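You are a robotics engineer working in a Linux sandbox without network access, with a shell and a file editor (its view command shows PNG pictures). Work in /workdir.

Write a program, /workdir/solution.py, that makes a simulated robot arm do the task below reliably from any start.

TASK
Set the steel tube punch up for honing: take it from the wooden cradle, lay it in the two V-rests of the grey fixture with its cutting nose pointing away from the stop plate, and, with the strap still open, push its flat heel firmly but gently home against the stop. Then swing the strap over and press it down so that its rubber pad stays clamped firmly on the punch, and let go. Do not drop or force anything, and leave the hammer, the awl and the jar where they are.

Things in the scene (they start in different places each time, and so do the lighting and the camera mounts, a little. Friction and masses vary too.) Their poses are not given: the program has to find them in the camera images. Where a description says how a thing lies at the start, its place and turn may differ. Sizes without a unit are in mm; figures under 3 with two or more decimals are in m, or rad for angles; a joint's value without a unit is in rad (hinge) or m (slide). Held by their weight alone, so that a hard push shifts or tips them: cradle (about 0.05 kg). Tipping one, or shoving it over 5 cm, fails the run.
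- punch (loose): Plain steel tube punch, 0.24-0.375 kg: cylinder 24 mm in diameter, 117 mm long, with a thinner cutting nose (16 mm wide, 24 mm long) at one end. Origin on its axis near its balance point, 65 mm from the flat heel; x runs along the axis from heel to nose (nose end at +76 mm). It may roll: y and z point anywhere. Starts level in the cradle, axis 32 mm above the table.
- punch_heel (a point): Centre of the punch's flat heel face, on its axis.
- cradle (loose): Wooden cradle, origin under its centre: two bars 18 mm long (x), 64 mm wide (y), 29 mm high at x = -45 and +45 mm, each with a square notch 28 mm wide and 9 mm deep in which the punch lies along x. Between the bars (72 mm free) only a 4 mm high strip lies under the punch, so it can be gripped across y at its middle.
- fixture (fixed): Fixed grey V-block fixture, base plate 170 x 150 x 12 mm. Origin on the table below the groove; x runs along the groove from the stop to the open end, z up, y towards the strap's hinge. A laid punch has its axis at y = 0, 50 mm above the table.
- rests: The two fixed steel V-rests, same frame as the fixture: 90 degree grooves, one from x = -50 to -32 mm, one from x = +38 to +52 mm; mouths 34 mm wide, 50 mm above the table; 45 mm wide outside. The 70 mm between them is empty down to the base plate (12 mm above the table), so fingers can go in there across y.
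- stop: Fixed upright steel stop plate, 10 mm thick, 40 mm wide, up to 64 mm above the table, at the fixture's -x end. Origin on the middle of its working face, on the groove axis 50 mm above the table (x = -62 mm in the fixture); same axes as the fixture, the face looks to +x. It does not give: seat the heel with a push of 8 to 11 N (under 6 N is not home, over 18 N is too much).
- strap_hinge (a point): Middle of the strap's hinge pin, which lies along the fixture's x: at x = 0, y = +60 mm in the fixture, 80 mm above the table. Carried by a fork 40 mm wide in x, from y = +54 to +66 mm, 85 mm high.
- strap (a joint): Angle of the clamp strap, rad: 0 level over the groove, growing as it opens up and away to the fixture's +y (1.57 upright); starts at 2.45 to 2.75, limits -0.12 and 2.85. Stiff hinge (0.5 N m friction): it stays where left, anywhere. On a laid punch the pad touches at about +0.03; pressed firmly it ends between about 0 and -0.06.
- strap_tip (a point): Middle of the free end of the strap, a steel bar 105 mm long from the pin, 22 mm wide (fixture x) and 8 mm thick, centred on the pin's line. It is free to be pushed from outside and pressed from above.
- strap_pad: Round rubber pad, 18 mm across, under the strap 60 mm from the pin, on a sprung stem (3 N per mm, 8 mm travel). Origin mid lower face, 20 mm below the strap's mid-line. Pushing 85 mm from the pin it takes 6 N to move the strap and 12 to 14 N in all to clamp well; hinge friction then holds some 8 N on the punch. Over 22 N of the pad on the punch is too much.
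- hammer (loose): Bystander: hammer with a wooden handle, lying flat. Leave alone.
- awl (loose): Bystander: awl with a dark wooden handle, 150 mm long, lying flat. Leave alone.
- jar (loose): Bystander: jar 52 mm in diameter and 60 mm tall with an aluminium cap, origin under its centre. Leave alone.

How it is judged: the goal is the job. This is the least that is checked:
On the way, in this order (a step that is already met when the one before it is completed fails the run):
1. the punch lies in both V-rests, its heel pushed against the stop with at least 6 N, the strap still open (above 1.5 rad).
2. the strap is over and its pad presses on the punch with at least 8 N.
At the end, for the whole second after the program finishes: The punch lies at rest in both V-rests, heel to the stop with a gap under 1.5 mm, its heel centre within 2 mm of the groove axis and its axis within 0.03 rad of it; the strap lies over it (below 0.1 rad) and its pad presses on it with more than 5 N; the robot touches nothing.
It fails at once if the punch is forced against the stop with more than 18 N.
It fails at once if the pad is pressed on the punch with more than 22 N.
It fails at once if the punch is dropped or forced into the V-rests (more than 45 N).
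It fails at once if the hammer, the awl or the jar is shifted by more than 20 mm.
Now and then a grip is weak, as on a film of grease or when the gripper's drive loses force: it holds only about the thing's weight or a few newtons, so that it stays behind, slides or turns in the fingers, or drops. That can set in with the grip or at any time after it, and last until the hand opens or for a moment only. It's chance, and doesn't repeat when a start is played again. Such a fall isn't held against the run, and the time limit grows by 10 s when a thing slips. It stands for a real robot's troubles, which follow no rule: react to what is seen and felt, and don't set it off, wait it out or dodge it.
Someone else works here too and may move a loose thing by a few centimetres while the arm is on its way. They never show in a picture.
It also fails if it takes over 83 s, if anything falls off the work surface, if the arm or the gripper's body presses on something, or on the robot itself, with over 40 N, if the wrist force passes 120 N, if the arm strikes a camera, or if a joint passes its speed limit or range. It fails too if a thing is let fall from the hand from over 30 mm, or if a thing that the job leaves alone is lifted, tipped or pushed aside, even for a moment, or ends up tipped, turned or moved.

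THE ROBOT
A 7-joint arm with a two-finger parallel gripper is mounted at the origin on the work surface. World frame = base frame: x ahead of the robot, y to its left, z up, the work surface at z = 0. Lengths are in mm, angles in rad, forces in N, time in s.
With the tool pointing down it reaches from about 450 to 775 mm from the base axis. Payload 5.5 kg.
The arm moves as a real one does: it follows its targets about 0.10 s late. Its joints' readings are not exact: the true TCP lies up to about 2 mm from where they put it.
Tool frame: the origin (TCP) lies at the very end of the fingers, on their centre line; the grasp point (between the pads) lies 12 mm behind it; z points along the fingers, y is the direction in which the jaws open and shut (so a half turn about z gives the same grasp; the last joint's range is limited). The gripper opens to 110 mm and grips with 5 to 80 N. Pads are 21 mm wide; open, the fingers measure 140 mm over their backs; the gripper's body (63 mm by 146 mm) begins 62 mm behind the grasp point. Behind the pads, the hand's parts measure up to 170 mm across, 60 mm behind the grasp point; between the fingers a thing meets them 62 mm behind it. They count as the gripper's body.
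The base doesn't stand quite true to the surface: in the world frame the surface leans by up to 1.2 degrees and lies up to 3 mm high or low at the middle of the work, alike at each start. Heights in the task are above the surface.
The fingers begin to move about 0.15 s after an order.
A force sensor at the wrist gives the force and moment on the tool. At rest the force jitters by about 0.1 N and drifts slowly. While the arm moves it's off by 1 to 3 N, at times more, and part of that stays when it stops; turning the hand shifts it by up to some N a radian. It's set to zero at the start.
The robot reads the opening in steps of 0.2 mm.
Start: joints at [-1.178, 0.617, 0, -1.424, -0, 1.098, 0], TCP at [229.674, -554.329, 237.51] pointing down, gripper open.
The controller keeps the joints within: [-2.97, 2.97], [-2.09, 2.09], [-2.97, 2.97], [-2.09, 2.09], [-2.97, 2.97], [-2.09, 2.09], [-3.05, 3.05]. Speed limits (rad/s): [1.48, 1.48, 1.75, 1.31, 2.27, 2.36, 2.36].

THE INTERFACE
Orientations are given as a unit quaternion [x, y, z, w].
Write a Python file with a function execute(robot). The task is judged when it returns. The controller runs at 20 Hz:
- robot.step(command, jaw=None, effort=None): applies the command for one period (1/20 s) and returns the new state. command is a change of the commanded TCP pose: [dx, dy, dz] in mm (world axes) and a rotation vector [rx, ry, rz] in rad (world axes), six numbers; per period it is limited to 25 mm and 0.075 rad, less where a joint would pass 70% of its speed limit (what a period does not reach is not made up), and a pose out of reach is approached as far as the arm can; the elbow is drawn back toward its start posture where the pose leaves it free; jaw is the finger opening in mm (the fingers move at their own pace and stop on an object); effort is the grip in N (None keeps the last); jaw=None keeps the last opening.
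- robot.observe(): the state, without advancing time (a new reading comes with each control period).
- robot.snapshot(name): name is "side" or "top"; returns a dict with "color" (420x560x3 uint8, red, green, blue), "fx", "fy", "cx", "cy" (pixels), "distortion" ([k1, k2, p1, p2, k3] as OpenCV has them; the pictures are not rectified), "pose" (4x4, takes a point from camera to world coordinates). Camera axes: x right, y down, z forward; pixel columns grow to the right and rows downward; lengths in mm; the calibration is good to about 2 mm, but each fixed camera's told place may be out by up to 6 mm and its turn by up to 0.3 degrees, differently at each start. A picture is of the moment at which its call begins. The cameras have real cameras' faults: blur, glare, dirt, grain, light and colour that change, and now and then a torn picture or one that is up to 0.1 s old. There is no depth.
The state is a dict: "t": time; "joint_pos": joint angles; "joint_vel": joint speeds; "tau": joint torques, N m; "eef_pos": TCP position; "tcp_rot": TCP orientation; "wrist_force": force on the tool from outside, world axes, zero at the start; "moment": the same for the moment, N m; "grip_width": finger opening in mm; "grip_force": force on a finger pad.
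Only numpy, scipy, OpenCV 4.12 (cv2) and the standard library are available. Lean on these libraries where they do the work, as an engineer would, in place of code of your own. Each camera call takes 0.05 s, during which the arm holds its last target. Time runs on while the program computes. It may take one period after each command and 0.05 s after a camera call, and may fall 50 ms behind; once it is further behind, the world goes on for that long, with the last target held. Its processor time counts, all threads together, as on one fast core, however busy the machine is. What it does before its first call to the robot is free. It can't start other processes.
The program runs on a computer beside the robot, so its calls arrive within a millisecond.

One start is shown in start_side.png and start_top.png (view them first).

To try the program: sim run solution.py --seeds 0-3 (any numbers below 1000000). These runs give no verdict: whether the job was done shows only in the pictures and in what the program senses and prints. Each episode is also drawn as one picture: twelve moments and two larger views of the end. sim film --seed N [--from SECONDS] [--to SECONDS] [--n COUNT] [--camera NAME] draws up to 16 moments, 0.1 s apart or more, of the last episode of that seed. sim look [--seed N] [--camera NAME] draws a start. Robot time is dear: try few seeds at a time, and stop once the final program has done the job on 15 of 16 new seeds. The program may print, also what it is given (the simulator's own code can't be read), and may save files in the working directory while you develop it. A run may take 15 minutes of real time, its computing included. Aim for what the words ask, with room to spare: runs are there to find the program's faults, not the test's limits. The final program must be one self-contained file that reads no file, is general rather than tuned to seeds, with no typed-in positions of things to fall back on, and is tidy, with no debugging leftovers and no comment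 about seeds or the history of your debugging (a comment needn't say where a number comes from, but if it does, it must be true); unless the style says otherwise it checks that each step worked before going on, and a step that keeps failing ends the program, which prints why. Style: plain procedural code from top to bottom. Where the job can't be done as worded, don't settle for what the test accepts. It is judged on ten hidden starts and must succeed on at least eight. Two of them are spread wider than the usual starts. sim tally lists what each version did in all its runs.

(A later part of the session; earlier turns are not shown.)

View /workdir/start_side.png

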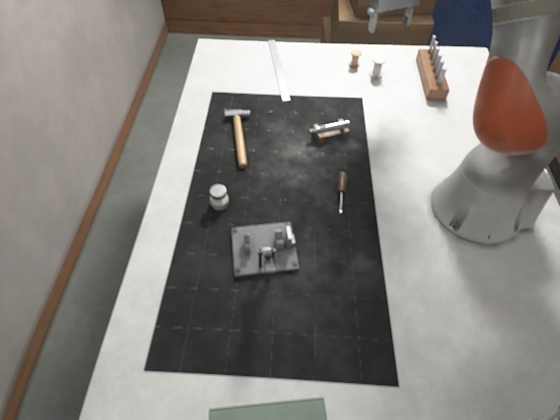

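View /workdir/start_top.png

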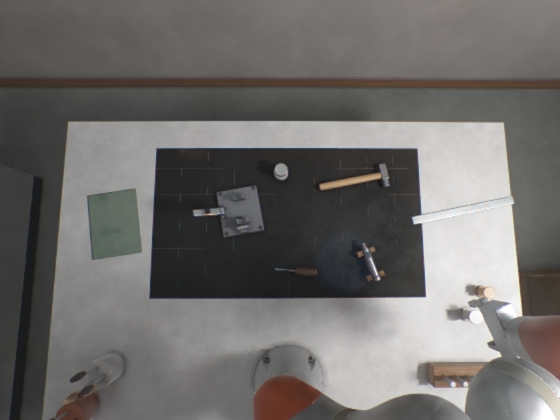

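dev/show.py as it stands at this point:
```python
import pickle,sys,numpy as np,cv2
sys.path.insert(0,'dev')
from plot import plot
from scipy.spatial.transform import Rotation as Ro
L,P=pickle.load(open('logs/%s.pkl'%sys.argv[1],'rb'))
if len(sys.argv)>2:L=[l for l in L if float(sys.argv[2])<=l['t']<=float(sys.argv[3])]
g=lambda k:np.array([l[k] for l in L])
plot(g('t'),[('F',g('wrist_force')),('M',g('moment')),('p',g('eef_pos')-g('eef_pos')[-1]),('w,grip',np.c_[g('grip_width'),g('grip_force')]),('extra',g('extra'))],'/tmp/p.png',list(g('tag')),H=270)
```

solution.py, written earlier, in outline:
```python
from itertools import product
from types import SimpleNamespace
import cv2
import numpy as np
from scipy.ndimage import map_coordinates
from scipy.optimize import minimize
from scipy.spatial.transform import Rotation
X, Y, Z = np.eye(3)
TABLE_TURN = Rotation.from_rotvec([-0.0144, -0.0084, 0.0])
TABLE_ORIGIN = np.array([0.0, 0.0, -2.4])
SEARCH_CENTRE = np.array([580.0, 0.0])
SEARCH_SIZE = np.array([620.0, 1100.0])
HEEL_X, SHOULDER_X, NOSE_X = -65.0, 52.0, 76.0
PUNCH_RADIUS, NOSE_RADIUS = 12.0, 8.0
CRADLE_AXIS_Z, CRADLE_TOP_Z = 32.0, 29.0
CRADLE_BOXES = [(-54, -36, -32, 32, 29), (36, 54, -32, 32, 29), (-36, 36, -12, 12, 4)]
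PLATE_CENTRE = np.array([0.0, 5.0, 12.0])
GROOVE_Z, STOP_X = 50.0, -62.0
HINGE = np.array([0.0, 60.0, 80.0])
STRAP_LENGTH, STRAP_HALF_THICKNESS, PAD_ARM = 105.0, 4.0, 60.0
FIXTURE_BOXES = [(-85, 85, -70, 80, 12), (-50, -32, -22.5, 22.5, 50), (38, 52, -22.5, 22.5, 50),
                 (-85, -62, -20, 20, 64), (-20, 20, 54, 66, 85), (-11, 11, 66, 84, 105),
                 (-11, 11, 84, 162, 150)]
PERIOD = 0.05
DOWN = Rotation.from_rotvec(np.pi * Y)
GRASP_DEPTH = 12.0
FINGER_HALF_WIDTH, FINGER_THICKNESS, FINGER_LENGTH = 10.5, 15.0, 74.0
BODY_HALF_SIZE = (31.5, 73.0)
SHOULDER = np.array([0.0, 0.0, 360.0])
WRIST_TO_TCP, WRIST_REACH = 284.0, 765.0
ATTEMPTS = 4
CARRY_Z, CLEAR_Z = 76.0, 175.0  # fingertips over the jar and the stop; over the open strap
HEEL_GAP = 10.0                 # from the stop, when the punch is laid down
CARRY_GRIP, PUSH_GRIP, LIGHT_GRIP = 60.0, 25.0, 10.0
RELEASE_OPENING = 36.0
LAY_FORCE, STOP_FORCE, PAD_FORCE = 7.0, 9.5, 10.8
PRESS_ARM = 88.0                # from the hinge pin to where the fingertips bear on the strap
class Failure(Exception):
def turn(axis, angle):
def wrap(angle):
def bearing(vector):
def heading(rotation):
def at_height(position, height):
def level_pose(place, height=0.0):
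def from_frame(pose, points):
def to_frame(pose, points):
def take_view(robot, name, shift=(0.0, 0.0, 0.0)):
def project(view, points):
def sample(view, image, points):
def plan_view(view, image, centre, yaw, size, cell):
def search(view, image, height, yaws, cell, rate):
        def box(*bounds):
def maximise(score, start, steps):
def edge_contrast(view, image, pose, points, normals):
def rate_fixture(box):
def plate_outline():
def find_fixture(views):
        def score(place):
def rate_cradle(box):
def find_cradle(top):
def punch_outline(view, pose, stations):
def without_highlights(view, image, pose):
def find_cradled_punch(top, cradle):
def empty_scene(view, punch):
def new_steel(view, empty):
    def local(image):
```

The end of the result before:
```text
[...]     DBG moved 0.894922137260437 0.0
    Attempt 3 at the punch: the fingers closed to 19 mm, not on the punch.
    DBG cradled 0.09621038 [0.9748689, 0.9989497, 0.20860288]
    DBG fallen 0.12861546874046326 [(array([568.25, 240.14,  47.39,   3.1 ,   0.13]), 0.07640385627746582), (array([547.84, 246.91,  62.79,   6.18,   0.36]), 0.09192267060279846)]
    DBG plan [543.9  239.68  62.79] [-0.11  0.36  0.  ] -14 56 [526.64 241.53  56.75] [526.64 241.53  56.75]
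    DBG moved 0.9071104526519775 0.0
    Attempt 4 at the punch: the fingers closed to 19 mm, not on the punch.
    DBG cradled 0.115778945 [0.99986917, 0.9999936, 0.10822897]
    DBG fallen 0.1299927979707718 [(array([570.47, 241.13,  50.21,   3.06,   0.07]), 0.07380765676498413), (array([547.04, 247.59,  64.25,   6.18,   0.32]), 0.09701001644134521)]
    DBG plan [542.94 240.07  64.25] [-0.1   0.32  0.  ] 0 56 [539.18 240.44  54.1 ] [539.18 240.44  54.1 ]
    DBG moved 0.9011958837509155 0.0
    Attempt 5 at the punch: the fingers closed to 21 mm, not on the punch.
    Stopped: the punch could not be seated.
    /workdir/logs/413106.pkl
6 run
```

```bash
cd /workdir; mkdir -p drops; for k in 409096 436451 433387 409593 413106; do cp logs/$k.pkl drops/${k}a.pkl; done
cat > dev/fall.py <<'E'
import pickle,sys,glob,time,io,contextlib,numpy as np,cv2
sys.path.insert(0,'.')
import solution as S
from solution import *
np.set_printoptions(precision=2,suppress=True,legacy='1.25',linewidth=200)
class Rb:
    def __init__(s,G):s.G=G;s.i=0
    def snapshot(s,n): s.i+=1;return s.G[n][s.i%3]
def groups(P):
    out=[];i=0
    while i+6<=len(P):
        if [p[1] for p in P[i:i+6]]==['top']*3+['side']*3 and P[i+5][0]-P[i][0]<.8:
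            out.append((P[i][0],{'top':[p[2] for p in P[i:i+3]],'side':[p[2] for p in P[i+3:i+6]]}));i+=6
        else:i+=1
    return out
def cases(pat,maxn=2):
    for f in sorted(glob.glob(pat)):
        L,P=pickle.load(open(f,'rb'));G=groups(P)
        with contextlib.redirect_stdout(io.StringIO()): sc=survey(Rb(G[0][1]))
        for t,g in G[1:1+maxn]: yield f,t,g,sc
if __name__=='__main__':
  O=[]
  for f,t,g,sc in cases(sys.argv[1],int(sys.argv[2])):
    t0=time.process_time()
    try: look_again(Rb(g),sc)
    except Failure as e: print(f,t,'FAIL',e)
    p=sc.punch;print(f,round(t),'t',round(time.process_time()-t0,2),to_frame(sc.fixture,p[0]),(sc.fixture[1].inv()*p[1]).as_euler('ZYX'))
    row=[]
    for n,v in sc.views.items():
        c=project(v,p[0][None])[0];h=36;k=6
        for img in (np.median([x['color'] for x in g[n]],0).astype(np.uint8)[...,::-1].copy(),np.dstack([(new_steel(v,sc.empty[n])*500).clip(0,255).astype(np.uint8)]*3)):
            im=cv2.resize(cv2.getRectSubPix(img,(2*h+1,2*h+1),tuple(c)),None,fx=k,fy=k,interpolation=cv2.INTER_CUBIC)
            pts=punch_outline(v,p,np.array([-65,-30,0,30,52,53,76.]))[0][:14]
            for q in project(v,from_frame(p,pts)): cv2.circle(im,tuple(((q-c+h+.5)*k).astype(int).tolist()),2,(0,255,0),-1)
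            row.append(im)
    cv2.putText(row[0],f[-11:-4]+' %d'%t,(5,20),0,.7,(0,255,255));O.append(np.hstack(row))
  for i in range(0,len(O),5): cv2.imwrite('/tmp/f%d.png'%(i//5),np.vstack(O[i:i+5]))
E
python3 dev/fall.py 'drops/*' 1 | grep -v DBG; sim film --seed 12 --from 24 --to 62 --n 12
```

View /tmp/f0.png

```text
drops/409096a.pkl 15 t 0.6 [ 8.68  1.78 24.95] [-3.08 -0.5   0.  ]
drops/409593a.pkl 14 t 0.63 [ 60.17 -82.77  16.04] [ 0.03 -0.02  0.  ]
drops/413106a.pkl 18 t 0.57 [50.82  2.68 64.36] [-0.    0.32  0.  ]
drops/433387a.pkl 16 t 0.64 [21.72 15.65 70.47] [-0.26  0.27  0.  ]
drops/436451a.pkl 14 t 0.56 [-35.73 -83.12  18.37] [0.01 0.   0.  ]
picture: /workdir/pics/part_1_12.png
```

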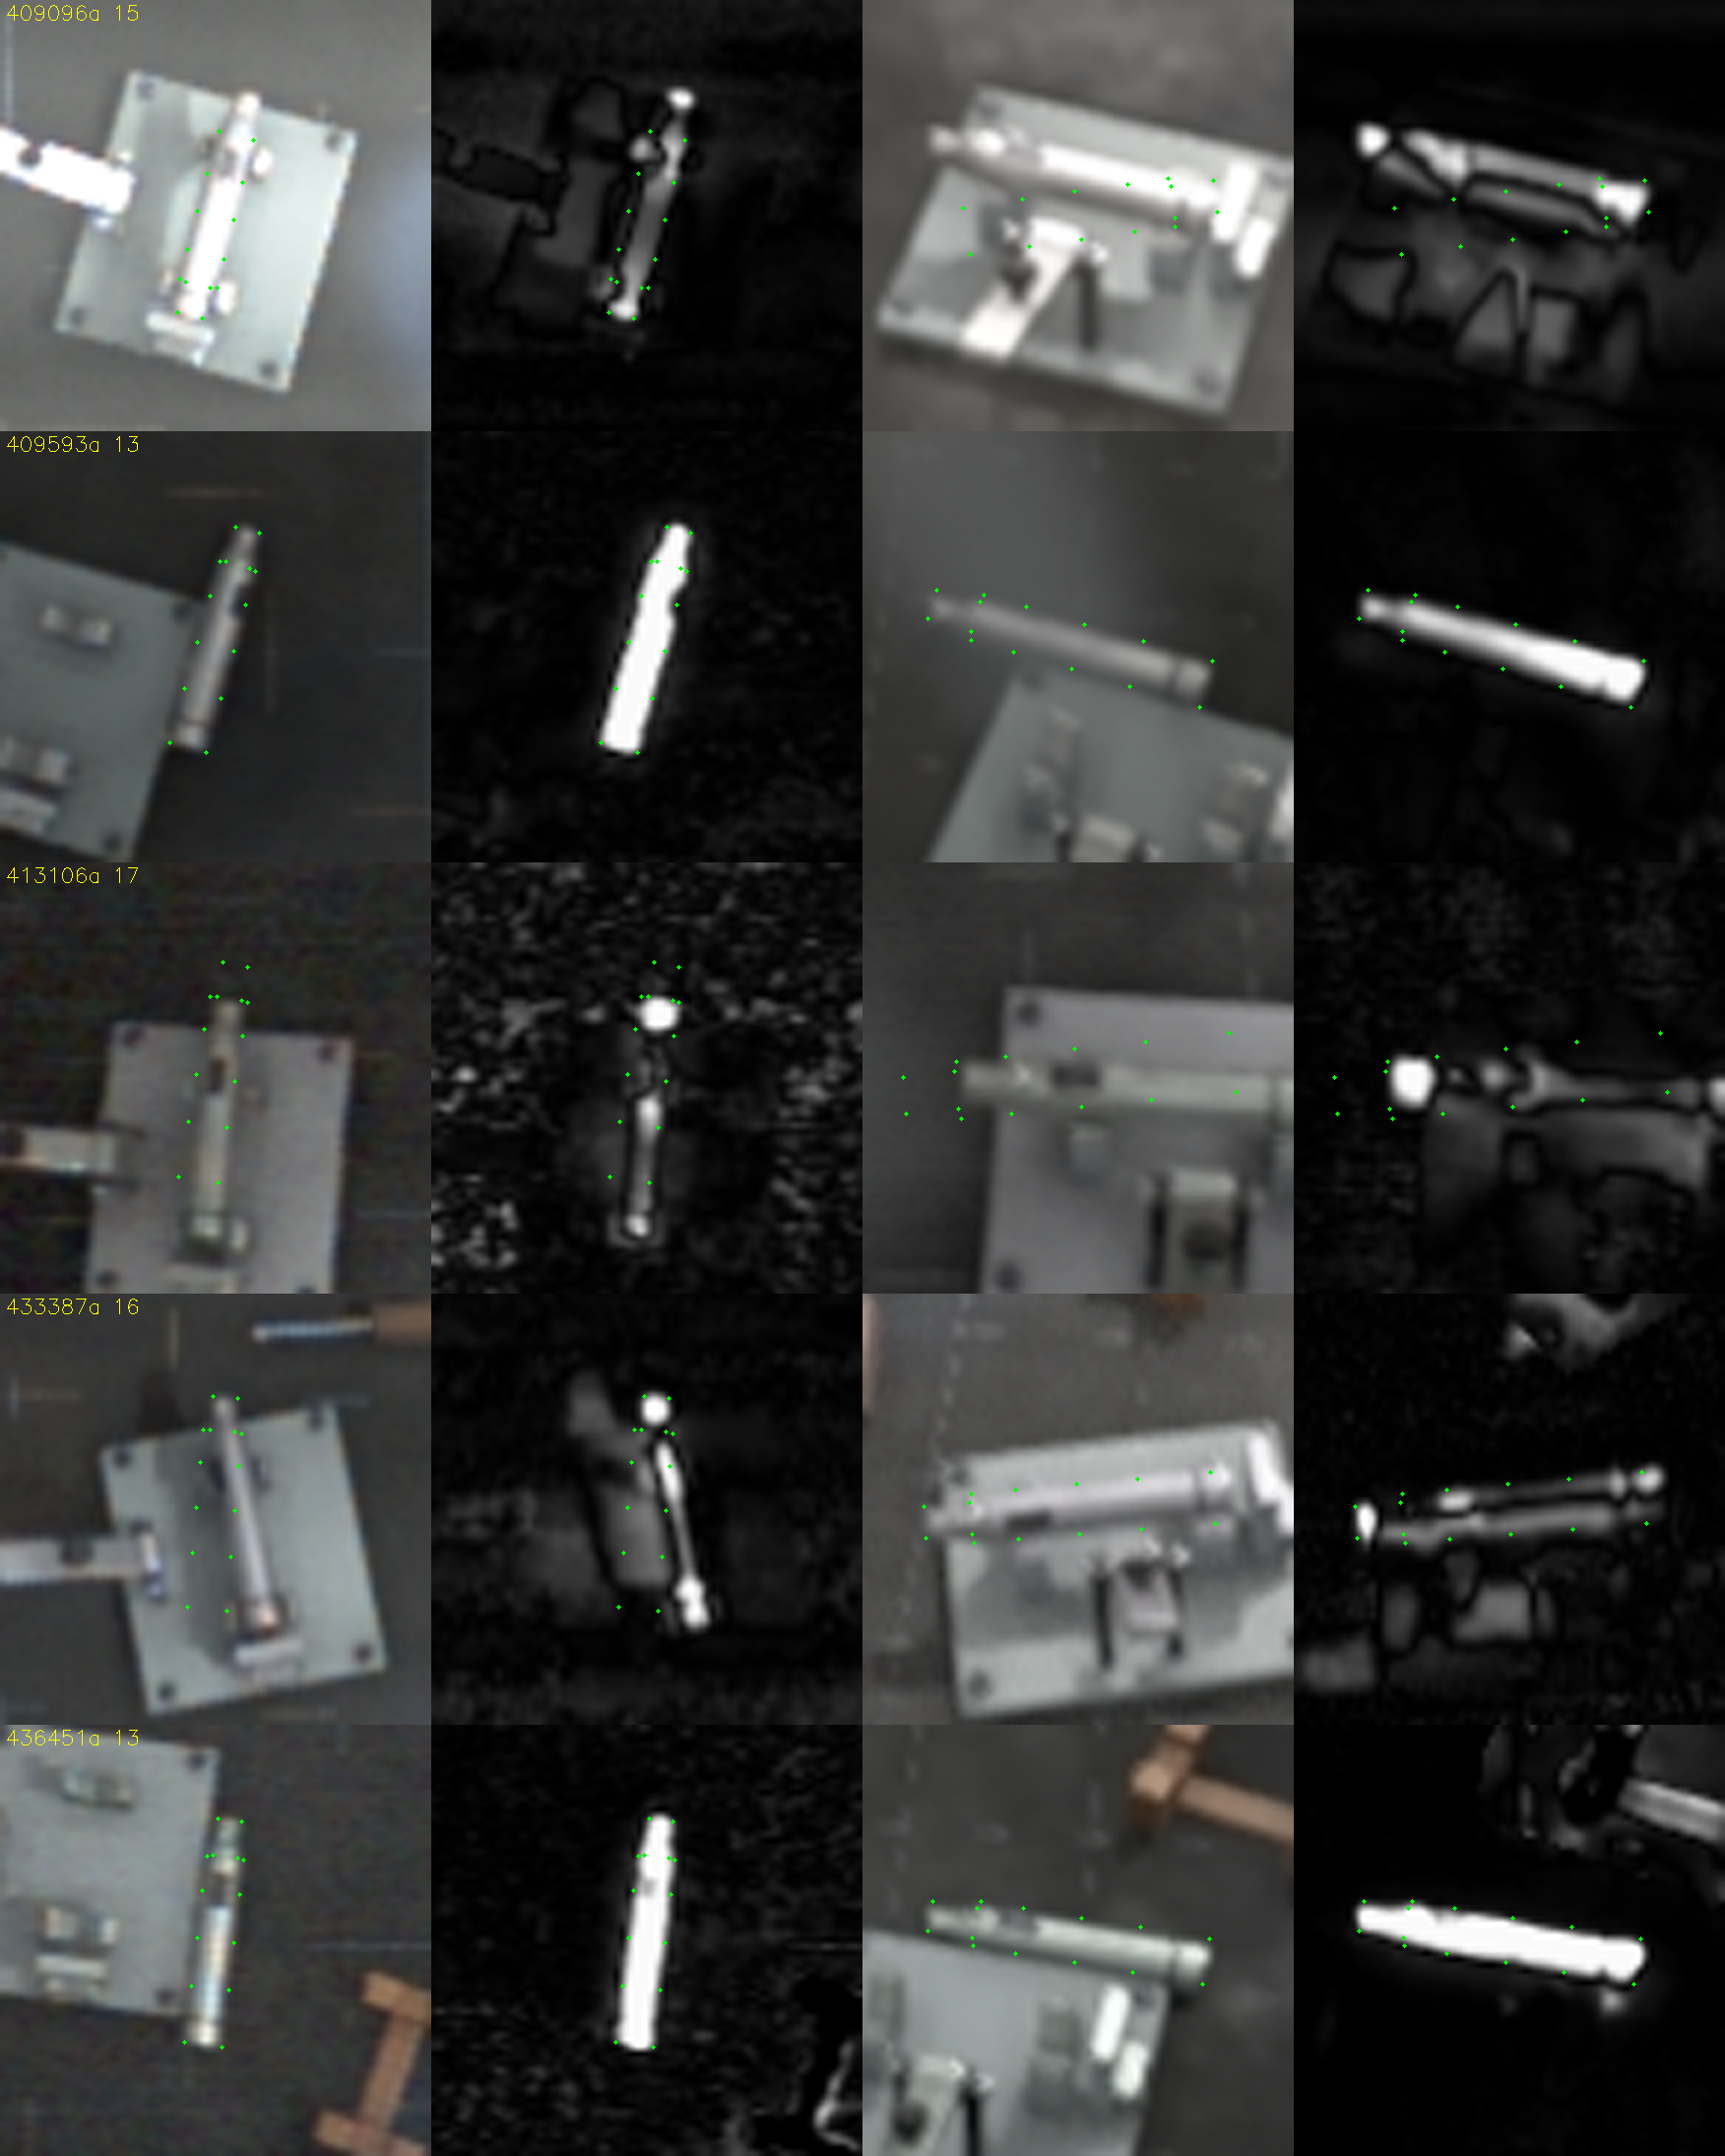

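View /workdir/pics/part_1_12.png

```bash
cd /workdir; python3 dev/show.py 409096 17 32; sim film --seed 11 --from 21 --to 31 --n 12
```

View /tmp/p.png

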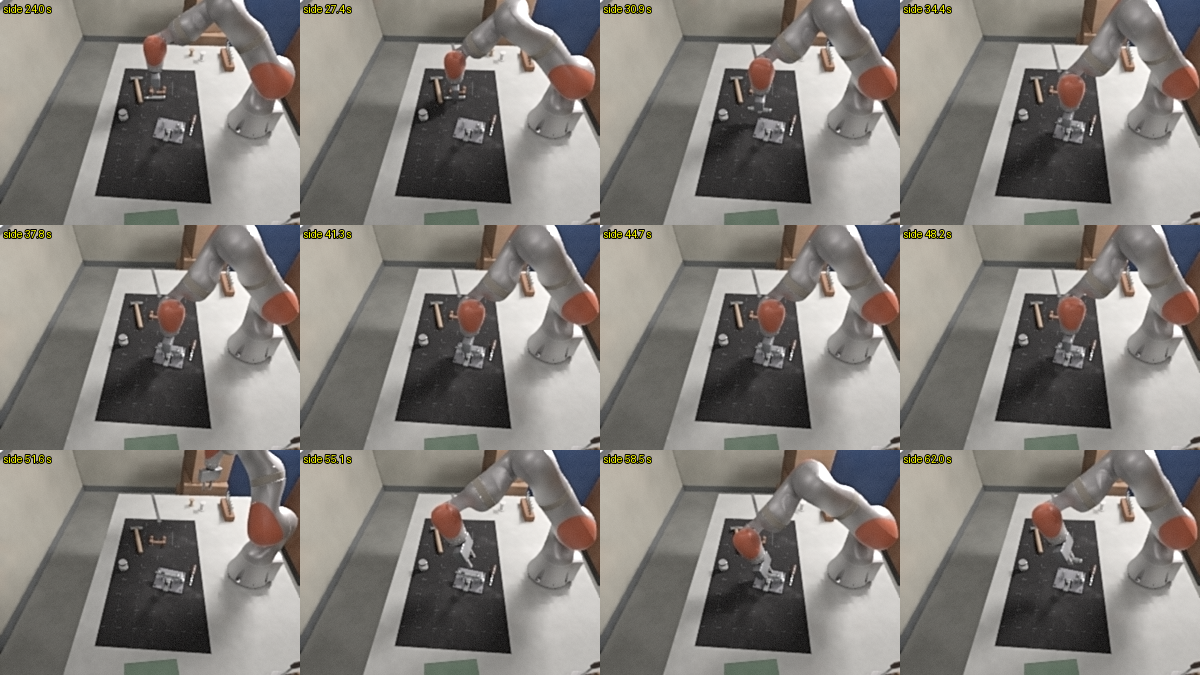

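```text
picture: /workdir/pics/part_2_11.png
```

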